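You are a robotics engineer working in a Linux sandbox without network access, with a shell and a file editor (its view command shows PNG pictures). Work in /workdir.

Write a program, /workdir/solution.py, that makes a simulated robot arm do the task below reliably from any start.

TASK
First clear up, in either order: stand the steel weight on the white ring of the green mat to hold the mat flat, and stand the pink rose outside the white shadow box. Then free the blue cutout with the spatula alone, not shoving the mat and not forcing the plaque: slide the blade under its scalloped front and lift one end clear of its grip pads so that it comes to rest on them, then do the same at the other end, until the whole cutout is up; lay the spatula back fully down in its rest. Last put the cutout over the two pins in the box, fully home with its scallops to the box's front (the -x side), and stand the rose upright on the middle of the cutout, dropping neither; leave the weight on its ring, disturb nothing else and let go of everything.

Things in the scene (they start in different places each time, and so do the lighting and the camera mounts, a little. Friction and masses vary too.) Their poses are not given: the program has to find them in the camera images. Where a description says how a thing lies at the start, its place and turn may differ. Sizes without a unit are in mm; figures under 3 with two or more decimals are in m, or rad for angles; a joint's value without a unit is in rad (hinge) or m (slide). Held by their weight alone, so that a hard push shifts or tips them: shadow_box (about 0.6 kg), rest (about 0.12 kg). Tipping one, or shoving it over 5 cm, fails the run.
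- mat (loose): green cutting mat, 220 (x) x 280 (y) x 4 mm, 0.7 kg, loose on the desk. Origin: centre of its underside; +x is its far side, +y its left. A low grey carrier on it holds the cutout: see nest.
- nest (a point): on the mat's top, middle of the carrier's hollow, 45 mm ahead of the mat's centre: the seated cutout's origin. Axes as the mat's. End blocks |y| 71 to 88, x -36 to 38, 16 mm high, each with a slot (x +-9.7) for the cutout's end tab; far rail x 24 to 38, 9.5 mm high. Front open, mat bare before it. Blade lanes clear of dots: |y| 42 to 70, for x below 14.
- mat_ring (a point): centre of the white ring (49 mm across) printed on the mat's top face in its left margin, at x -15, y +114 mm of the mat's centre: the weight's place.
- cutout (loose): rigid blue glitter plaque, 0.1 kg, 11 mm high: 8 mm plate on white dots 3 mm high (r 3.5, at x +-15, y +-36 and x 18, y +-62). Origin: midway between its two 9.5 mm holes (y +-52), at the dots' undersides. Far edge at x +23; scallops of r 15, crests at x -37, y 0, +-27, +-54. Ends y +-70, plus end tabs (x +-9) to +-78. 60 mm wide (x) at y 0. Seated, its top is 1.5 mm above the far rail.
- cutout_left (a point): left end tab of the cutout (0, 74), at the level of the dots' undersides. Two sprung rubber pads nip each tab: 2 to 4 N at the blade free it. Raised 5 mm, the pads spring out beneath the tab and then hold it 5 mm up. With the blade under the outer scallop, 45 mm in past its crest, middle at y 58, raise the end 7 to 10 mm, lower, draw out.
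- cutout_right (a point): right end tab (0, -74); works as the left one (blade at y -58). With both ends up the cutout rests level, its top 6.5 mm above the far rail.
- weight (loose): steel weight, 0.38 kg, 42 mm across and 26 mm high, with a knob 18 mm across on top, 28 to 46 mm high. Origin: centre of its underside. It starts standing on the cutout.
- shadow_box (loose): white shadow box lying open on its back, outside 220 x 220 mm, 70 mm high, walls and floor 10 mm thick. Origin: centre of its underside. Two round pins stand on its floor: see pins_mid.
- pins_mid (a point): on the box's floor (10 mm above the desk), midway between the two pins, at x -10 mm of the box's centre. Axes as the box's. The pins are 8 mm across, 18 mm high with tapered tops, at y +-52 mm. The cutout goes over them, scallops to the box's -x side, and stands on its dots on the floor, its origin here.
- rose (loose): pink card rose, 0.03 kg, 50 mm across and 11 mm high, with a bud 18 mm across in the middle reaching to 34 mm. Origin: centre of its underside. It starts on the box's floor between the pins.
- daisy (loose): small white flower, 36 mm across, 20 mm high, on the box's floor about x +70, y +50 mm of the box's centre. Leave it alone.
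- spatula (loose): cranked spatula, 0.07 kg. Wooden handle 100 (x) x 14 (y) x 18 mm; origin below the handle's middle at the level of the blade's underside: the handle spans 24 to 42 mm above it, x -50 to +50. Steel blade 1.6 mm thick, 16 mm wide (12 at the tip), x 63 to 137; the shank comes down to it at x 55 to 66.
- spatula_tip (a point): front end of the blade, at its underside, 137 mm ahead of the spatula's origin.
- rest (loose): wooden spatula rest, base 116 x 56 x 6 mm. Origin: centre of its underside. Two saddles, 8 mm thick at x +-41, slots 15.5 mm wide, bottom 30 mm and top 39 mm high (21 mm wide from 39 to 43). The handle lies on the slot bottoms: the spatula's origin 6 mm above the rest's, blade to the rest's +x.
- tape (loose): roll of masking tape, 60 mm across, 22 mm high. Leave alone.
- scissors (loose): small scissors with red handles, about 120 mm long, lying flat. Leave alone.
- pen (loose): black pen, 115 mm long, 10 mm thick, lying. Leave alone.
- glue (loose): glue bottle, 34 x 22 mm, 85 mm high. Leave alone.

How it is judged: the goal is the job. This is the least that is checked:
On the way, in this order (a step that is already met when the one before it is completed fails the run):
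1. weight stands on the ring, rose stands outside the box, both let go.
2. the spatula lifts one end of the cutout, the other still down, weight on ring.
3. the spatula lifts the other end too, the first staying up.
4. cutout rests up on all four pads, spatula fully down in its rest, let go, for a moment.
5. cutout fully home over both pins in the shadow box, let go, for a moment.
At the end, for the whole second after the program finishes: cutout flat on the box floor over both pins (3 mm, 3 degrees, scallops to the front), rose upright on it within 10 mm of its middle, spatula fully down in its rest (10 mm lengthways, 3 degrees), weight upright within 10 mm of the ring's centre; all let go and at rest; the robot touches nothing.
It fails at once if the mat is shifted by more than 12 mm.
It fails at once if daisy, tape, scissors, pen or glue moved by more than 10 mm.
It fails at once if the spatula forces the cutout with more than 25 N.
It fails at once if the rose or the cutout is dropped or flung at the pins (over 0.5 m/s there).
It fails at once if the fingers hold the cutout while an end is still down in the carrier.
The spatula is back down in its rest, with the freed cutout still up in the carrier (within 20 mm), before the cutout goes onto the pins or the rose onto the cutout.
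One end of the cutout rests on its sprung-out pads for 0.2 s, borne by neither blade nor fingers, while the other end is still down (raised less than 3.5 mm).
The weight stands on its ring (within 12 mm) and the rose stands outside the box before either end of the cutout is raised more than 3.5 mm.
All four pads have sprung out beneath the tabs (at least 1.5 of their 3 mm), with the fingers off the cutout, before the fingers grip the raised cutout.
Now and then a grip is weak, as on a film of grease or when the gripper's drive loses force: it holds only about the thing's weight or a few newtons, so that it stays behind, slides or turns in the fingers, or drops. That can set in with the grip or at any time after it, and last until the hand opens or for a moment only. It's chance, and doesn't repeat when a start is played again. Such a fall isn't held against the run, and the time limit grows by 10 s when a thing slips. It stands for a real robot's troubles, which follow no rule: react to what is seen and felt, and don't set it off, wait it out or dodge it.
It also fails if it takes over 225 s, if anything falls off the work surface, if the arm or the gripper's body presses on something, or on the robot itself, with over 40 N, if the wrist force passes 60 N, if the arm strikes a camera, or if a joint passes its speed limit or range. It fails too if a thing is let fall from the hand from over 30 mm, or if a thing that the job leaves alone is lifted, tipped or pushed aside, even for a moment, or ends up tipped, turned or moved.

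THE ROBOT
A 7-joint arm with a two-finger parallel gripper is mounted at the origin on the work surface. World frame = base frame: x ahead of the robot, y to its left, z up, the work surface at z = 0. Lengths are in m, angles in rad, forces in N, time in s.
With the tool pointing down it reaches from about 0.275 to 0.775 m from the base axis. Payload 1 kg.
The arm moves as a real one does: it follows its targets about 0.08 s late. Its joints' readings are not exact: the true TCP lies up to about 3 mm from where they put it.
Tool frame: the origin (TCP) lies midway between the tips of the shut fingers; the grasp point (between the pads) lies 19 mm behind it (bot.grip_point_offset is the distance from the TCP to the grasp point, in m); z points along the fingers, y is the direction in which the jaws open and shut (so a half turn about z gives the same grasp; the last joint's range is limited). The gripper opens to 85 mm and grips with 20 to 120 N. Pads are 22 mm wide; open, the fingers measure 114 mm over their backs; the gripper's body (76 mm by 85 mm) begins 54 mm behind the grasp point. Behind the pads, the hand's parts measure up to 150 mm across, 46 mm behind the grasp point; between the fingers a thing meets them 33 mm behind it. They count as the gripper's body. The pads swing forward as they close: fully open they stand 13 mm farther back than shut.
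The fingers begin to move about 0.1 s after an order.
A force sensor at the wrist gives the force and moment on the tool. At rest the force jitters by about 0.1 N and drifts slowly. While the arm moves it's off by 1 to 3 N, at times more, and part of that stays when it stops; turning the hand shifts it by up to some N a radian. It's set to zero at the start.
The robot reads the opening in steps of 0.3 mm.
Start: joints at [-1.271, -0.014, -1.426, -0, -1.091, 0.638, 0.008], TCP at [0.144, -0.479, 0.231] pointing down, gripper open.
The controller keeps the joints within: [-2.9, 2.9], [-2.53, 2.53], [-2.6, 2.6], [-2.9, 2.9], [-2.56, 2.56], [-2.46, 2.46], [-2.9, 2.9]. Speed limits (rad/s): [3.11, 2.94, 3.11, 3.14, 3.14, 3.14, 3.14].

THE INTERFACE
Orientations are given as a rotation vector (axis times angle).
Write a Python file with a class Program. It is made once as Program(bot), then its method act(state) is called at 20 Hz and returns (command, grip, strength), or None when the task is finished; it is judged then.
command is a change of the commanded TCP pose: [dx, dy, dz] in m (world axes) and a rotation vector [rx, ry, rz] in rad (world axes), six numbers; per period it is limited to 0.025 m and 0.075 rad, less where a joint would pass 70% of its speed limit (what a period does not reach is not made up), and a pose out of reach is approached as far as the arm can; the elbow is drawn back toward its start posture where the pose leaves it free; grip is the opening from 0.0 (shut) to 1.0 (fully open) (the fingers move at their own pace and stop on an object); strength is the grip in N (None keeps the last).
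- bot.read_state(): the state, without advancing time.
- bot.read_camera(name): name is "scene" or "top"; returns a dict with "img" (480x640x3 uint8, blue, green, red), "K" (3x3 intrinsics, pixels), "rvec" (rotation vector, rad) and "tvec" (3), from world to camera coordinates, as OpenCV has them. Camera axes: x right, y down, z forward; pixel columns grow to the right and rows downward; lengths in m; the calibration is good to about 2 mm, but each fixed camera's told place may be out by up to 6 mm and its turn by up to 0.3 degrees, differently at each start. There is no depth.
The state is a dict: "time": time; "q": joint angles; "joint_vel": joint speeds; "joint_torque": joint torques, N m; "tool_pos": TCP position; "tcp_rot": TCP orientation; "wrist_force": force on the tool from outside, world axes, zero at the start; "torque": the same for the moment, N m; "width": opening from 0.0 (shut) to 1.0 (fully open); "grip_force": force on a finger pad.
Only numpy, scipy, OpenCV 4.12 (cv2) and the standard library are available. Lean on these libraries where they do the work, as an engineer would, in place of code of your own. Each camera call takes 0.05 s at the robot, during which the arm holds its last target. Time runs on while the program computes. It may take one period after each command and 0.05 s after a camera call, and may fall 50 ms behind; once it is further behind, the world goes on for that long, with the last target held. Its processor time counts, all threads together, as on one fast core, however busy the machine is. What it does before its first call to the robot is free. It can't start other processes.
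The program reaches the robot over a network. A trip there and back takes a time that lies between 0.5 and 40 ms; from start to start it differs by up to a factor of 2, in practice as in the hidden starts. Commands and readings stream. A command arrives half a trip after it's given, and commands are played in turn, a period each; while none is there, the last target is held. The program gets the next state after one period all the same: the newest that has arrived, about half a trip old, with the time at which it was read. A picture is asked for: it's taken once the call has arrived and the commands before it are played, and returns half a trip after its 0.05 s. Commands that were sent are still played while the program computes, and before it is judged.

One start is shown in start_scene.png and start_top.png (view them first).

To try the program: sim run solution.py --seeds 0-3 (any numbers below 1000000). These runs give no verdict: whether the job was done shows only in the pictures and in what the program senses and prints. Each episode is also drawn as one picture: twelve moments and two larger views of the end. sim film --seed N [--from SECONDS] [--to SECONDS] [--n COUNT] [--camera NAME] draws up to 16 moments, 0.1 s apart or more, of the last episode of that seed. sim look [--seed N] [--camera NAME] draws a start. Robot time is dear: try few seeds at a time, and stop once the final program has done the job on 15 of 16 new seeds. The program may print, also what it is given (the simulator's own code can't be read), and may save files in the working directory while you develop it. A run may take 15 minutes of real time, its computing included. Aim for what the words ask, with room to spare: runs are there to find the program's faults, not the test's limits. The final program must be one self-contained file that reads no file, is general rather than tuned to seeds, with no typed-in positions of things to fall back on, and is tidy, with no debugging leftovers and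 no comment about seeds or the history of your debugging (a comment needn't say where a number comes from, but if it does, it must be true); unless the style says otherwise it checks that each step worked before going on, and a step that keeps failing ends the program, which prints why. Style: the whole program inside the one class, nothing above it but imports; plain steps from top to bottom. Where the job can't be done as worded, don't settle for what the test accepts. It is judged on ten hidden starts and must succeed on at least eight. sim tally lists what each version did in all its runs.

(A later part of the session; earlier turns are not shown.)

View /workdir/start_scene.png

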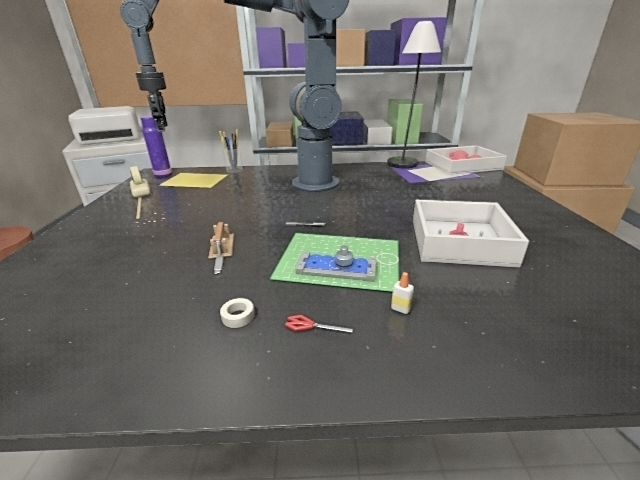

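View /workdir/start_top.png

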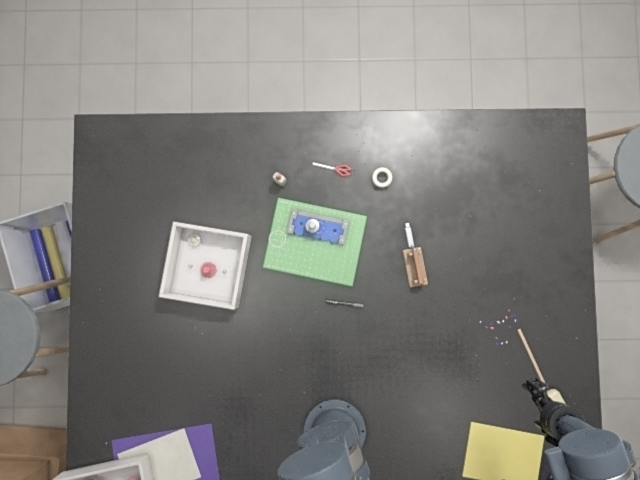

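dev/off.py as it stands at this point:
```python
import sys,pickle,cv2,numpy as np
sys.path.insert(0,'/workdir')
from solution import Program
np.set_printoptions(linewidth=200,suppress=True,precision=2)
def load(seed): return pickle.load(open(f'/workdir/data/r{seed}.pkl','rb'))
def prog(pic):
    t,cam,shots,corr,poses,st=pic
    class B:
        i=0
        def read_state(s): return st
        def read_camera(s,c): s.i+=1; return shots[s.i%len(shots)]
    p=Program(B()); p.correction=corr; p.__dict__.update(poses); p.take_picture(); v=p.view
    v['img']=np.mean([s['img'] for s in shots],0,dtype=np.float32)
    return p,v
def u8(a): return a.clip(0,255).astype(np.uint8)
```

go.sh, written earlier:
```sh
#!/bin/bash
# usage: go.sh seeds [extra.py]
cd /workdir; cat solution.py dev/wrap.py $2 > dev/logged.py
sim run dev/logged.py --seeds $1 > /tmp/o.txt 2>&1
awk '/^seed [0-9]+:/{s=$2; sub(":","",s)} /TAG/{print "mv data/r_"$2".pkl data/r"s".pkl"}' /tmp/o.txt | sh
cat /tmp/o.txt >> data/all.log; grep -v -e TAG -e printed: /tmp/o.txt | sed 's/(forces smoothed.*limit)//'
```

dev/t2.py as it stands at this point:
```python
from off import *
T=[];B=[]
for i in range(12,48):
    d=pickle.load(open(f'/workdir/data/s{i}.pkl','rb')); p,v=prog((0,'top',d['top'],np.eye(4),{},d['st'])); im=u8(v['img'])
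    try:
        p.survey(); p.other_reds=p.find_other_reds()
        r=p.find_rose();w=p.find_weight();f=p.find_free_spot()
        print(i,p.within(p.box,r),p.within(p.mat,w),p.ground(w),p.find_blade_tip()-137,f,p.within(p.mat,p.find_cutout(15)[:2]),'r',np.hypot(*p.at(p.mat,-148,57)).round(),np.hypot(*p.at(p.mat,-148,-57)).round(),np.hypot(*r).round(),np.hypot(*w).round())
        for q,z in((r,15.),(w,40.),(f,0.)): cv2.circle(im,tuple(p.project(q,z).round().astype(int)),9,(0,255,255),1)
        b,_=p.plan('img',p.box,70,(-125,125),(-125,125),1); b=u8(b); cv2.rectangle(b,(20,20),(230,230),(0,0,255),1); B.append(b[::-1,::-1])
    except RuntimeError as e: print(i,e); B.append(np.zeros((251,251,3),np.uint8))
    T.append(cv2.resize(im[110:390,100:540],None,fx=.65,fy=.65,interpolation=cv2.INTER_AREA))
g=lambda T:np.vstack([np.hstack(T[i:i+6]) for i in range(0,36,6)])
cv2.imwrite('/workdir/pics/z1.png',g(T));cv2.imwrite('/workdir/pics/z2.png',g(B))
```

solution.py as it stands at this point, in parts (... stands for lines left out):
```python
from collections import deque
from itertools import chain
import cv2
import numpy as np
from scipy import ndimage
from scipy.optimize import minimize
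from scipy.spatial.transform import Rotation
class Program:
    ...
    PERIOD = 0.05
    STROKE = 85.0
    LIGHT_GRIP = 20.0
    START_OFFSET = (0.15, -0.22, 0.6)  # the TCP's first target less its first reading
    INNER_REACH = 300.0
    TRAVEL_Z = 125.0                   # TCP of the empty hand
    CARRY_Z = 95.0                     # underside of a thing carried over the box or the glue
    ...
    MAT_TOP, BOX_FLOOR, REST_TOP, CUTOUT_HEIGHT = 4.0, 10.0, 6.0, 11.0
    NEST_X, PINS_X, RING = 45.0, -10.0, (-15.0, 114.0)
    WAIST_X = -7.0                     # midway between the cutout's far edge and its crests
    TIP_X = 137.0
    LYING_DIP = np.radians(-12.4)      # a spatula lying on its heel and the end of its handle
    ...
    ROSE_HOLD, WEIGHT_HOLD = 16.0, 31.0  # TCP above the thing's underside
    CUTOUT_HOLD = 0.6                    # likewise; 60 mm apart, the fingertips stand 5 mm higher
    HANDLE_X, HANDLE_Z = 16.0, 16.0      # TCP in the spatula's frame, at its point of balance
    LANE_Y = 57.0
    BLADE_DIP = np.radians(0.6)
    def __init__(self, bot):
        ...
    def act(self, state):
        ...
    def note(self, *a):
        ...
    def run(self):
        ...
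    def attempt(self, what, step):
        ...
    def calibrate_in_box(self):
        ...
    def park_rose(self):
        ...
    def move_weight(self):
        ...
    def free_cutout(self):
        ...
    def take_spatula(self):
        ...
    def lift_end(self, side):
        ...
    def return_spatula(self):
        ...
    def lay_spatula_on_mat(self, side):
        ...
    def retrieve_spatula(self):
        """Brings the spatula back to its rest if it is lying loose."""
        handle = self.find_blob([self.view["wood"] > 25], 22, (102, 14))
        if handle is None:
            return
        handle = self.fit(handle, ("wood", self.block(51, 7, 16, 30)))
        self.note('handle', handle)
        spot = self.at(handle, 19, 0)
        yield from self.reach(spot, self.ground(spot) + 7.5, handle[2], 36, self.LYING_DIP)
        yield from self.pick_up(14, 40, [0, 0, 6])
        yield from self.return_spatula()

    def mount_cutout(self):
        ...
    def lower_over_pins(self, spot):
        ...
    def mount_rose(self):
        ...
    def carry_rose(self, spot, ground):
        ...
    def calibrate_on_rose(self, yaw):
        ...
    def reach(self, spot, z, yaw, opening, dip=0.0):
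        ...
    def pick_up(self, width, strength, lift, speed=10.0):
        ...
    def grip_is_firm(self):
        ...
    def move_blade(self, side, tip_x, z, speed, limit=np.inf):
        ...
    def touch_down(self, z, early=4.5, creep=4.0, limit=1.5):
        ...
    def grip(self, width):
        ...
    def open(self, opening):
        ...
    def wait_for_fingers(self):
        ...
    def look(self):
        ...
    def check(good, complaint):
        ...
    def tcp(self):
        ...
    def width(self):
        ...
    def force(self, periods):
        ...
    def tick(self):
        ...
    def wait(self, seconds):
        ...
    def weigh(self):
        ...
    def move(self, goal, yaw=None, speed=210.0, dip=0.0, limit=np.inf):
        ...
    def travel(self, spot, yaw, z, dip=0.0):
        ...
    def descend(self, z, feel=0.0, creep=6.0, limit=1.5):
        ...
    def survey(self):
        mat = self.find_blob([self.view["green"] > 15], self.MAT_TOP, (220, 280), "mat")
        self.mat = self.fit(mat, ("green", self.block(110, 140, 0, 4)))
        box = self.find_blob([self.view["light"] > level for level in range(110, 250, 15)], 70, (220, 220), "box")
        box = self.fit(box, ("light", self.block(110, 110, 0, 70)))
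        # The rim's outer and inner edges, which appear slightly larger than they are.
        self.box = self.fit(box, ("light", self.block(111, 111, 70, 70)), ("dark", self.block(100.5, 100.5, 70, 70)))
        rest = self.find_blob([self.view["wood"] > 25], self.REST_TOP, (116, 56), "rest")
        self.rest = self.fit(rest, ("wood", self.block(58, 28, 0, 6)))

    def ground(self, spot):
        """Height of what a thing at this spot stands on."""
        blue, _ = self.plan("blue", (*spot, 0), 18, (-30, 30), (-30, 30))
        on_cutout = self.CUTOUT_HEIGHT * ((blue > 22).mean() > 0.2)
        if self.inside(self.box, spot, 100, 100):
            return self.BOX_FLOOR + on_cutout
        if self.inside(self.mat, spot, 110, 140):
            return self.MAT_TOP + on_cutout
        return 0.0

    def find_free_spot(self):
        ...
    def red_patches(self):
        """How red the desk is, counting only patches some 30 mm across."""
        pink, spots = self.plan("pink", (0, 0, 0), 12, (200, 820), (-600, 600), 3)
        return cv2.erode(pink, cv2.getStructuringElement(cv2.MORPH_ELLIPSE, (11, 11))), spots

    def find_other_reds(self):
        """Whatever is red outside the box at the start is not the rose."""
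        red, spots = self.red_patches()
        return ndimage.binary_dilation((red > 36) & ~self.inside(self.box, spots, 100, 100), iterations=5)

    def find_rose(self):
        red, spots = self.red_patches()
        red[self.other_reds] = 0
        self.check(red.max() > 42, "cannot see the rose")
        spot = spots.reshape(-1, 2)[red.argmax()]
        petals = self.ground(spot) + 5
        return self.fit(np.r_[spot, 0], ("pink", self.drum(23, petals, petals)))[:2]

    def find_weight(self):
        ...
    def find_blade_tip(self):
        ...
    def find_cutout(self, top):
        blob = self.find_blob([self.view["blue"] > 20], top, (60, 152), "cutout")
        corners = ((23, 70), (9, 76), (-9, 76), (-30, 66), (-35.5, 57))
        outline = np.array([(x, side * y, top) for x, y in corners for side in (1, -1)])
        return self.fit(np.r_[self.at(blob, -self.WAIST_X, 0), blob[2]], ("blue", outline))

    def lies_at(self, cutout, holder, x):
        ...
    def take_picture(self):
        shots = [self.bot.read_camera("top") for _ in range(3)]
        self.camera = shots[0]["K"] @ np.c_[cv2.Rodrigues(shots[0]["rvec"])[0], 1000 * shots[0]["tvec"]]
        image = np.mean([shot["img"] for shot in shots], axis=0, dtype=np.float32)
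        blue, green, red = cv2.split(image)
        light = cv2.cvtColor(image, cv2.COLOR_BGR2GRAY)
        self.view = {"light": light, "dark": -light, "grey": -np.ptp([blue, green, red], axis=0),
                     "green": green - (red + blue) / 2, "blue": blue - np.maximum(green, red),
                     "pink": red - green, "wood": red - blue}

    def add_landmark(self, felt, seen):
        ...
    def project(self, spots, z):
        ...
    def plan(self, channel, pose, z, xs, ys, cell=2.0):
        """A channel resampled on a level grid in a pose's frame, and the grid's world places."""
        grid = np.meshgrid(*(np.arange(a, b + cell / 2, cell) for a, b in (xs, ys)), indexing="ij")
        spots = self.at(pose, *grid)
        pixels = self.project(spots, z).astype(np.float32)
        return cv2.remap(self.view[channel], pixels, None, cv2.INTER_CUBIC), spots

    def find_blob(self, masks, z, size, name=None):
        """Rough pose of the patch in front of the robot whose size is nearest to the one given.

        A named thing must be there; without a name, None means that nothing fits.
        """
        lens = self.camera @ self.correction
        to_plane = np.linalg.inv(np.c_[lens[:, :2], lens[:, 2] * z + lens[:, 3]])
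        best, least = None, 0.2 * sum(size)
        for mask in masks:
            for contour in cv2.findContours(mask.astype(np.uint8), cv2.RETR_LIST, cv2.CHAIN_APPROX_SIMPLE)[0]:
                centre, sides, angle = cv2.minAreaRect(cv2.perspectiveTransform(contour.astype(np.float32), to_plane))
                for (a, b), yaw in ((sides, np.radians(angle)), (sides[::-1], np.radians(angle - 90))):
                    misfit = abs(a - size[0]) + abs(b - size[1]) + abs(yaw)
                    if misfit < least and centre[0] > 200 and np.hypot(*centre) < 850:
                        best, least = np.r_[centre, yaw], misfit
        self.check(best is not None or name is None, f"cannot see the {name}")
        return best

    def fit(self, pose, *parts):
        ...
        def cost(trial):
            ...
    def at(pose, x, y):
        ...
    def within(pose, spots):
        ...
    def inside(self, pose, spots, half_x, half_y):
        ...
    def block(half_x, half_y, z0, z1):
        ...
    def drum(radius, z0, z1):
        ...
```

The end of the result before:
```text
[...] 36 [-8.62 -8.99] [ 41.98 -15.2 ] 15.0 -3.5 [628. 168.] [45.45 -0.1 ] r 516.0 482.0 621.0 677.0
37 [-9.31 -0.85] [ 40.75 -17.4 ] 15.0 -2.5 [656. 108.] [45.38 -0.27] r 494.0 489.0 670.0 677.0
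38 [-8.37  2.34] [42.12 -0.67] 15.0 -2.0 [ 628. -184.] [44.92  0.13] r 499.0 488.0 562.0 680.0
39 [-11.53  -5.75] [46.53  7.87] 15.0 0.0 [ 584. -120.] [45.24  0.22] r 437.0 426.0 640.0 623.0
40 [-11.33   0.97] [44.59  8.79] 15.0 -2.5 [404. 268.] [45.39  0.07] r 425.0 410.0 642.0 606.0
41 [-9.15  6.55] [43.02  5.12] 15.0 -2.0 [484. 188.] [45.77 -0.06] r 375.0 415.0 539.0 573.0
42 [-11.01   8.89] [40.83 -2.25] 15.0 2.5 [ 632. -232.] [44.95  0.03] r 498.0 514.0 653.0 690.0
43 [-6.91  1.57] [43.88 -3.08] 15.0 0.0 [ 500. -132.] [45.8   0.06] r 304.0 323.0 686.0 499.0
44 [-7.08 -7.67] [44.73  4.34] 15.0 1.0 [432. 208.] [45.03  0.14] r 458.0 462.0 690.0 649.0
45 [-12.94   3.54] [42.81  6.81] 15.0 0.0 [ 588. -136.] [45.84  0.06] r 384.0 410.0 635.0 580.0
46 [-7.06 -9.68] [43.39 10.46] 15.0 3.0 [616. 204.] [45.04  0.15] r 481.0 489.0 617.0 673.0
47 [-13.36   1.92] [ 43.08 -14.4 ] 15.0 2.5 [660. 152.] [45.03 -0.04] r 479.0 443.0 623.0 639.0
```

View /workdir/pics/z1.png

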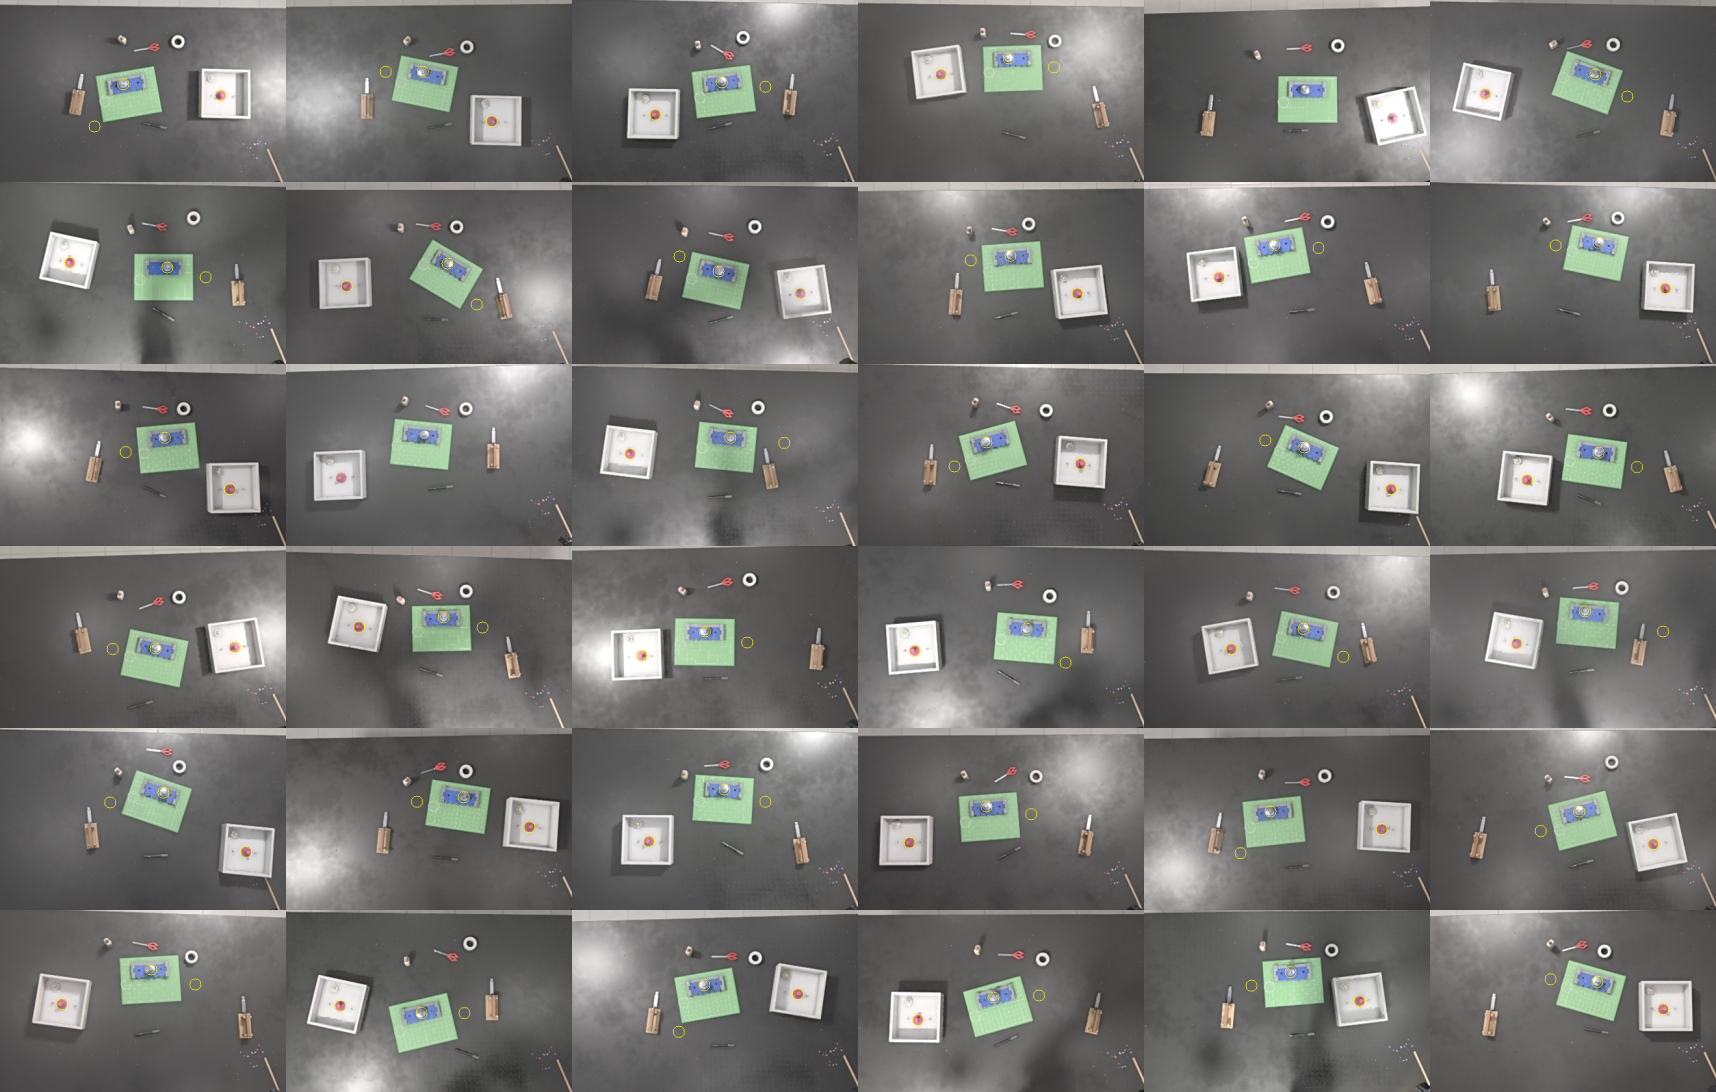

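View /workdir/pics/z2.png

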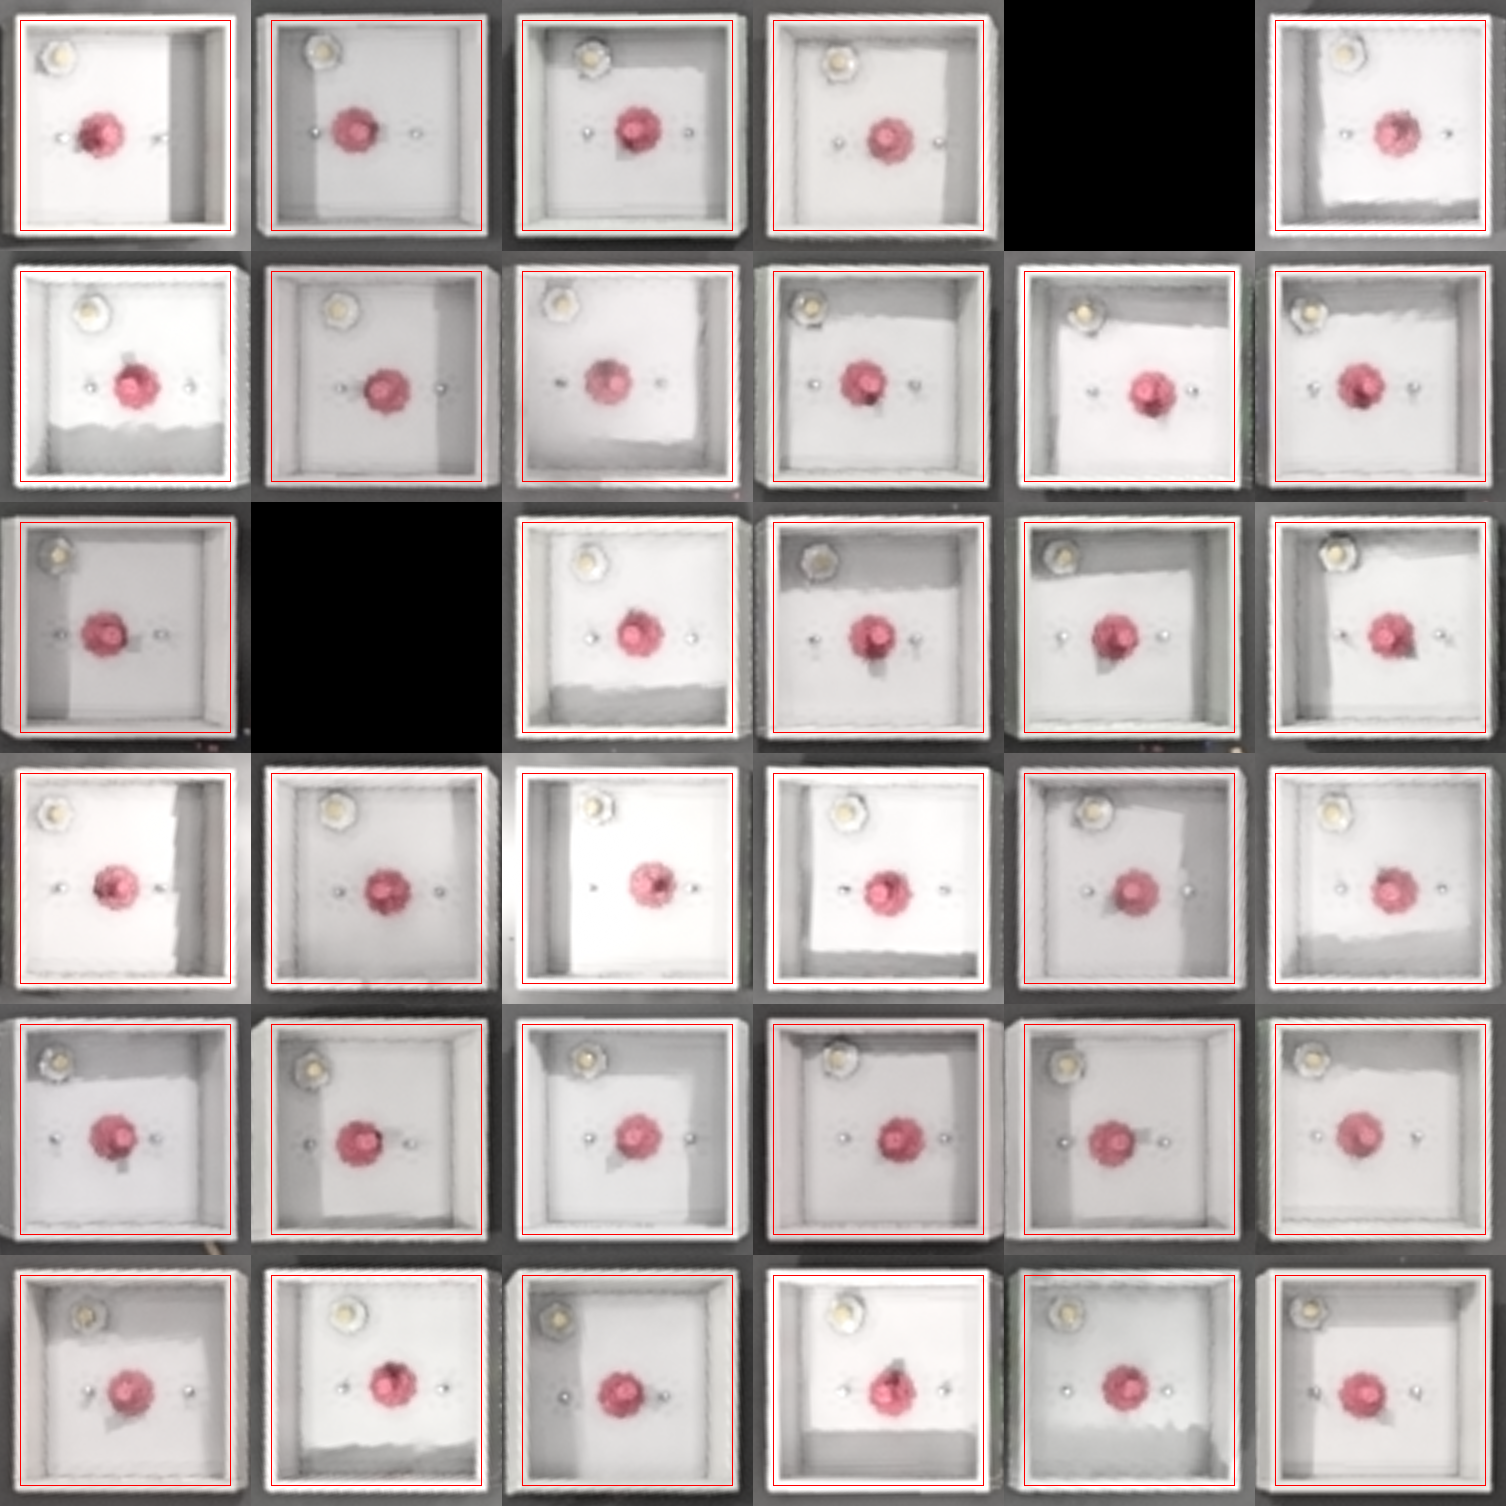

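```bash
cd /workdir; cat > /tmp/ed.py <<'E'
s=open('solution.py').read()
def rep(a,b):
    global s
    assert s.count(a)==1,(a,s.count(a)); s=s.replace(a,b)
rep('''self.find_blob([self.view["green"] > 15],''','''self.find_blob("green", (10, 15, 20),''')
rep('''self.find_blob([self.view["light"] > level for level in range(110, 250, 15)],''','''self.find_blob("light", range(110, 255, 10),''')
rep('''self.find_blob([self.view["wood"] > 25], self''','''self.find_blob("wood", (15, 25, 35), self''')
rep('''self.find_blob([self.view["wood"] > 25], 22''','''self.find_blob("wood", (20, 25, 30), 22''')
rep('''self.find_blob([self.view["blue"] > 20],''','''self.find_blob("blue", (10, 15, 20, 30),''')
rep('def find_blob(self, masks, z','def find_blob(self, channel, levels, z')
rep('''        for mask in masks:
            for contour in cv2.findContours(mask.astype(np.uint8), ''','''        for level in levels:
            mask = (self.view[channel] > level).astype(np.uint8)
            for contour in cv2.findContours(mask, ''')
rep('(blue > 22).mean()','(blue > 16).mean()')
rep('''pink, spots = self.plan("pink", (0, 0, 0)''','''red, spots = self.plan("red", (0, 0, 0)'''); rep('cv2.erode(pink,','cv2.erode(red,')
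rep('"pink": red - green, ','"pink": red - green, "red": red - green - np.maximum(green - blue, 0), ')
rep('(red > 36)','(red > 15)'); rep('red.max() > 42','red.max() > 20')
open('solution.py','w').write(s)
E
python3 /tmp/ed.py; cat > dev/t7.py <<'E'
from off import *
for i in range(48):
    d=pickle.load(open(f'/workdir/data/s{i}.pkl','rb')); p,v=prog((0,'top',d['top'],np.eye(4),{},d['st']))
    p.survey(); p.other_reds=p.find_other_reds(); r=p.find_rose(); red,sp=p.red_patches(); far=np.linalg.norm(sp-r,axis=2)>35
    m=lambda c,pose,z,xs,ys:np.percentile(p.plan(c,pose,z,xs,ys)[0],60).round()
    print(i,p.within(p.box,r),'rose',red[~far].max().round(),'other',red[far&~p.other_reds].max().round(),'masked',p.other_reds.sum(),'green',m('green',p.mat,4,(-100,0),(-100,100)),'wood',m('wood',p.rest,6,(-50,50),(-20,20)),'blue',m('blue',p.mat,15,(20,60),(-60,60)),m('blue',p.box,15,(-90,90),(-90,90)),p.within(p.mat,p.find_cutout(15)[:2]))
E
python3 dev/t7.py
```

```text
0 [-13.5    4.36] rose 71.0 other 8.0 masked 235 green 44.0 wood 61.0 blue 65.0 -4.0 [45.57 -0.07]
1 [-13.    0.3] rose 73.0 other 1.0 masked 0 green 46.0 wood 55.0 blue 72.0 -1.0 [45.32  0.04]
2 [-9.86  8.77] rose 65.0 other 12.0 masked 0 green 43.0 wood 55.0 blue 63.0 -2.0 [44.88  0.19]
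3 [-6.43 -4.1 ] rose 64.0 other 1.0 masked 217 green 43.0 wood 57.0 blue 56.0 -3.0 [45.15 -0.38]
4 [-6.85  2.74] rose 74.0 other 4.0 masked 232 green 41.0 wood 58.0 blue 53.0 -5.0 [45.63  0.2 ]
5 [-11.68   8.05] rose 62.0 other 2.0 masked 235 green 43.0 wood 47.0 blue 65.0 -2.0 [45.55  0.28]
6 [-13.03  -5.79] rose 61.0 other 4.0 masked 228 green 39.0 wood 60.0 blue 45.0 -3.0 [45.47 -0.13]
7 [-12.72   2.1 ] rose 70.0 other 5.0 masked 234 green 43.0 wood 56.0 blue 75.0 -3.0 [44.81  0.1 ]
8 [-13.11  -3.13] rose 70.0 other 3.0 masked 223 green 42.0 wood 56.0 blue 52.0 -5.0 [45.78 -0.24]
9 [-8.01 10.67] rose 67.0 other 6.0 masked 222 green 45.0 wood 56.0 blue 57.0 -6.0 [45.82 -0.19]
10 [-7.52 -4.07] rose 59.0 other 3.0 masked 161 green 43.0 wood 59.0 blue 63.0 -4.0 [45.29  0.13]
11 [-12.69   0.63] rose 64.0 other 4.0 masked 204 green 42.0 wood 59.0 blue 66.0 -5.0 [45.47  0.1 ]
12 [-5.98  8.6 ] rose 60.0 other 3.0 masked 220 green 44.0 wood 54.0 blue 66.0 -4.0 [45.26 -0.06]
13 [-7.49 10.59] rose 52.0 other 1.0 masked 219 green 40.0 wood 41.0 blue 56.0 -2.0 [45.62  0.27]
14 [-6.22  0.39] rose 66.0 other 2.0 masked 214 green 43.0 wood 48.0 blue 65.0 -2.0 [45.21 -0.18]
15 [-6.75 -1.03] rose 53.0 other 2.0 masked 100 green 43.0 wood 44.0 blue 64.0 -5.0 [44.91 -0.03]
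16 [-12.24  -0.07] rose 41.0 other 2.0 masked 238 green 46.0 wood 57.0 blue 70.0 0.0 [45.6  -0.35]
17 [-10.52   1.17] rose 49.0 other 3.0 masked 215 green 42.0 wood 51.0 blue 58.0 -2.0 [45.62 -0.08]
18 [-9.54  5.46] rose 74.0 other 1.0 masked 202 green 42.0 wood 55.0 blue 60.0 -2.0 [44.98 -0.24]
19 [-13.22   4.74] rose 57.0 other 5.0 masked 219 green 40.0 wood 50.0 blue 52.0 -3.0 [45.19 -0.08]
20 [-9.3   1.35] rose 45.0 other 4.0 masked 229 green 38.0 wood 51.0 blue 58.0 -4.0 [45.85  0.39]
21 [-8.16 -0.06] rose 62.0 other 3.0 masked 204 green 43.0 wood 51.0 blue 51.0 -3.0 [45.07 -0.26]
22 [-11.99  -8.69] rose 70.0 other 5.0 masked 130 green 43.0 wood 56.0 blue 74.0 -4.0 [45.59  0.14]
23 [-8.43  1.57] rose 62.0 other 3.0 masked 175 green 43.0 wood 53.0 blue 65.0 -3.0 [44.91 -0.15]
24 [-10.44   5.4 ] rose 61.0 other 4.0 masked 236 green 39.0 wood 53.0 blue 56.0 -4.0 [45.28  0.17]
25 [-12.72   2.99] rose 61.0 other 6.0 masked 213 green 44.0 wood 51.0 blue 56.0 -1.0 [44.79  0.09]
26 [-7.02  4.32] rose 71.0 other 2.0 masked 227 green 39.0 wood 51.0 blue 55.0 -3.0 [45.05  0.02]
27 [-6.95 -9.24] rose 63.0 other 3.0 masked 229 green 41.0 wood 55.0 blue 68.0 -4.0 [45.11  0.2 ]
28 [-11.1   -4.88] rose 63.0 other 1.0 masked 230 green 42.0 wood 51.0 blue 61.0 -3.0 [45.36  0.09]
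29 [-11.12  -0.  ] rose 66.0 other 2.0 masked 238 green 45.0 wood 53.0 blue 62.0 -3.0 [45.28 -0.2 ]
30 [-8.41 -8.65] rose 57.0 other 3.0 masked 221 green 42.0 wood 57.0 blue 59.0 -6.0 [45.33  0.  ]
31 [-9.72  2.35] rose 64.0 other 3.0 masked 240 green 41.0 wood 54.0 blue 63.0 -5.0 [44.93  0.35]
32 [-5.91 -8.2 ] rose 58.0 other 1.0 masked 230 green 45.0 wood 54.0 blue 62.0 -2.0 [45.53  0.48]
33 [-14.61   8.22] rose 73.0 other 2.0 masked 236 green 45.0 wood 56.0 blue 67.0 -3.0 [45.82 -0.25]
34 [-11.16   3.28] rose 54.0 other 4.0 masked 227 green 39.0 wood 51.0 blue 62.0 -4.0 [45.07  0.02]
35 [-13.01  -2.15] rose 58.0 other 2.0 masked 204 green 41.0 wood 50.0 blue 59.0 -3.0 [45.    0.35]
36 [-8.62 -8.97] rose 59.0 other 3.0 masked 0 green 39.0 wood 51.0 blue 61.0 -1.0 [45.44 -0.08]
37 [-9.31 -0.85] rose 64.0 other 2.0 masked 130 green 42.0 wood 54.0 blue 66.0 -4.0 [45.39 -0.25]
38 [-8.37  2.34] rose 62.0 other 2.0 masked 202 green 45.0 wood 54.0 blue 61.0 -1.0 [44.91  0.13]
39 [-11.53  -5.74] rose 66.0 other 6.0 masked 227 green 41.0 wood 48.0 blue 58.0 -5.0 [45.25  0.22]
40 [-11.33   0.97] rose 57.0 other 3.0 masked 222 green 40.0 wood 46.0 blue 52.0 -5.0 [45.38  0.06]
41 [-9.15  6.55] rose 56.0 other 4.0 masked 210 green 40.0 wood 56.0 blue 56.0 -5.0 [45.78 -0.06]
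42 [-11.01   8.89] rose 59.0 other 4.0 masked 195 green 42.0 wood 51.0 blue 62.0 -6.0 [44.94  0.04]
43 [-6.91  1.57] rose 64.0 other 2.0 masked 222 green 42.0 wood 56.0 blue 64.0 -4.0 [45.8   0.07]
44 [-7.09 -7.66] rose 68.0 other 3.0 masked 226 green 43.0 wood 53.0 blue 59.0 -3.0 [45.03  0.14]
45 [-12.94   3.55] rose 72.0 other 3.0 masked 233 green 44.0 wood 49.0 blue 68.0 -5.0 [45.83  0.06]
46 [-7.07 -9.68] rose 60.0 other 3.0 masked 229 green 48.0 wood 62.0 blue 76.0 -2.0 [45.03  0.14]
47 [-13.36   1.92] rose 73.0 other 3.0 masked 161 green 43.0 wood 59.0 blue 64.0 -6.0 [45.01 -0.03]
```

```bash
cd /workdir; cat > dev/p2.py <<'E'

_L2=Program
class Program(_L2):
    def lower_over_pins(s,spot):
        if s.mat[0]>630: s.note('OFFSET'); spot=spot+[0,-4.0]
        return super().lower_over_pins(spot)
E
time dev/go.sh 16,19,22,43 dev/p2.py
```

```text
seed 16: ran (174.16 s, 1.13 s of it while the program computed)
  peaks : {'wrist_N': 11.13, 'joint_speed': 0.42}
    15.0 cal [ 431.61 -447.32] [-3.96 -7.03] 0j
    27.0 touch [-0.14  0.12 -0.12]
    36.5 cal [536.1  147.82] [-3.19 -6.37] (0.0013-0.001j)
    36.5 weight [573.38 -32.83] [532.88 -45.71  -0.03] [ 447.7  -437.54    0.19] [428.15 425.77  -0.11]
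    45.1 touch [-0.08  0.05  0.2 ]
    47.9 weight off [ 0.71 -1.48]
    47.9 spatula 16.0
    56.4 slot 1.2 0.39
    62.3 touch [-0.16  0.09 -6.06]
    At 66 s, trying to free the cutout: nothing was felt underneath.
    68.9 handle [455.55  18.88  -1.13]
    80.4 rest [-0.19 -0.01] 2.85
    84.2 rest moved [-1.89 -0.7   0.01] 3.5
    84.2 spatula 19.5
    92.0 slot 1.2 0.11
    96.6 touch [ 0.04 -0.11 -0.11]
    104.8 load 1.34
    108.8 touch [-0.04 -0.09 -0.09]
    112.5 touch [ 0.1  -0.12 -0.32]
    120.7 load 1.26
    124.7 touch [-0.11 -0.13  0.11]
    131.8 rest [-0.16 -0.05] 0.21
    135.6 rest moved [ 1.82  0.06 -0.  ] -3.0
    135.6 cutout [45.64 -0.72] 0.38
    140.9 touch [-0.04 -0.11  2.02]
    153.7 pins [-0.06 -0.26  3.01]
    157.6 mounted [-10.95  -0.22] -0.7 box moved [ 0.03 -0.01  0.  ]
    168.6 touch [-0.11 -0.15  0.44]
    172.3 rose off [0.37 1.67]
    Done after 172 s.
seed 19: ran (139.44 s, 0.94 s of it while the program computed)
  peaks : {'wrist_N': 11.12, 'joint_speed': 0.51}
    19.2 cal [506.65 414.64] [3.06 4.2 ] 0j
    31.5 touch [-0.09 -0.24 -0.7 ]
    40.8 cal [ 423.49 -196.24] [6.22 5.94] (-0.0034+0.0045j)
    40.8 weight [608.3  -64.47] [562.43 -58.82  -0.53] [517.07 406.39   0.05] [ 407.89 -330.41    0.21]
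    49.5 touch [ 0.14 -0.14  0.44]
    52.5 weight off [-1.44 -2.  ]
    52.5 spatula 16.5
    60.1 slot -1.2 -0.6
    64.4 touch [ 0.15 -0.08  0.98]
    72.5 load 0.89
    76.4 touch [-0.27 -0.01  0.3 ]
    79.9 touch [ 0.12 -0.14  0.76]
    88.1 load 0.93
    92.0 touch [-0.08  0.05  0.1 ]
    98.1 rest [-0.1  -0.08] 0.23
    101.5 rest moved [ 0.47 -0.75 -0.  ] -1.0
    101.5 cutout [45.17 -0.07] 0.2
    106.2 touch [ 0.05 -0.13  2.15]
    119.3 pins [-0.12 -0.02  3.09]
    123.2 mounted [-10.08   0.29] -0.07 box moved [-0.01  0.08 -0.  ]
    133.9 touch [ 0.04 -0.01  1.03]
    137.6 rose off [-0.18 -0.13]
    Done after 138 s.
seed 22: ran (185.68 s, 1.18 s of it while the program computed)
  peaks : {'wrist_N': 11.35, 'joint_speed': 0.43}
    18.9 cal [540.94 362.7 ] [ 0.11 -1.09] 0j
    30.1 touch [-0.06 -0.16  0.33]
    40.0 cal [ 676.19 -104.14] [-0.85 -2.13] (0.0014-0.0023j)
    40.0 weight [682.55 104.36] [642.77  94.77   0.17] [551.48 373.87   0.12] [ 470.98 -347.38    0.2 ]
    49.1 touch [-0.08 -0.1   0.19]
    52.5 weight off [ 0.97 -1.55]
    52.5 spatula 16.0
    At 59 s the grip was weak; gripping anew.
    66.6 slot -1.2 -0.4
    72.8 touch [-0.14 -0.2  -6.06]
    At 77 s, trying to free the cutout: nothing was felt underneath.
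    79.8 handle [555.93 140.93  -0.91]
    91.9 rest [-0.19 -0.19] 2.05
    95.4 rest moved [-0.39  0.55 -0.01] 0.5
    95.4 spatula 16.5
    103.0 slot -1.2 -0.36
    107.7 touch [0.1  0.03 0.79]
    115.9 load 1.05
    119.8 touch [-0.4  -0.12  0.18]
    123.2 touch [ 0.   -0.23  1.09]
    131.4 load 0.87
    135.4 touch [-0.28 -0.1  -0.07]
    141.7 rest [-0.18 -0.13] 0.23
    145.3 rest moved [-0.41  0.18 -0.01] -1.0
    145.3 cutout [45.01 -0.12] 0.08
    150.9 touch [ 0.43 -0.04  2.55]
    158.5 OFFSET
    160.5 pins [ 0.06  0.03 17.62]
    165.3 pins [-0.1   2.48  3.08]
    169.1 mounted [-10.41  -0.94] 0.03 box moved [-0.24 -0.52 -0.  ]
    180.2 touch [-0.15 -0.05  0.03]
    183.8 rose off [-0.13  0.11]
    Done after 184 s.
seed 43: ran (141.24 s, 1.0 s of it while the program computed)
  peaks : {'wrist_N': 23.07, 'joint_speed': 0.42}
    19.2 cal [521.46 446.18] [-3.49  2.64] 0j
    31.4 touch [-0.04 -0.1  -0.6 ]
    40.9 cal [ 500.07 -132.09] [-2.57  2.43] (0.0003+0.0015j)
    40.9 weight [496.8   66.83] [453.57  59.01   0.25] [531.57 440.55  -0.2 ] [ 526.94 -260.67    0.02]
    49.4 touch [-0.08 -0.13  0.13]
    52.1 weight off [-0.36 -0.55]
    52.1 spatula 15.0
    60.7 slot -1.2 -0.54
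    65.3 touch [ 0.11 -0.05 -0.28]
    73.5 load 1.08
    77.5 touch [ 0.18 -0.03 -0.05]
    81.2 touch [ 0.13 -0.04 -0.34]
    89.3 load 0.63
    93.3 touch [ 0.15 -0.14 -0.06]
    99.5 rest [-0.1  -0.12] 0.2
    102.8 rest moved [ 0.08 -1.38 -0.02] -1.0
    102.8 cutout [45.21 -0.09] 0.16
    108.3 touch [-0.05 -0.06  1.68]
    120.1 WEAK 9.23 59.0
    120.6 weak over 49.18 57.14
    120.8 pins [0.31 0.06 4.03]
    124.9 mounted [-9.18 -0.25] -0.26 box moved [0.04 0.03 0.  ]
    135.5 touch [-0.07  0.14  0.91]
    139.4 rose off [0.02 0.01]
    Done after 139 s.
seed 16 drawn, picture: /workdir/pics/film_65_16.png
seed 19 drawn, picture: /workdir/pics/film_65_19.png
seed 22 drawn, picture: /workdir/pics/film_65_22.png
seed 43 drawn, picture: /workdir/pics/film_65_43.png
4 run

real	7m39.755s
user	0m0.098s
sys	0m0.051s
```

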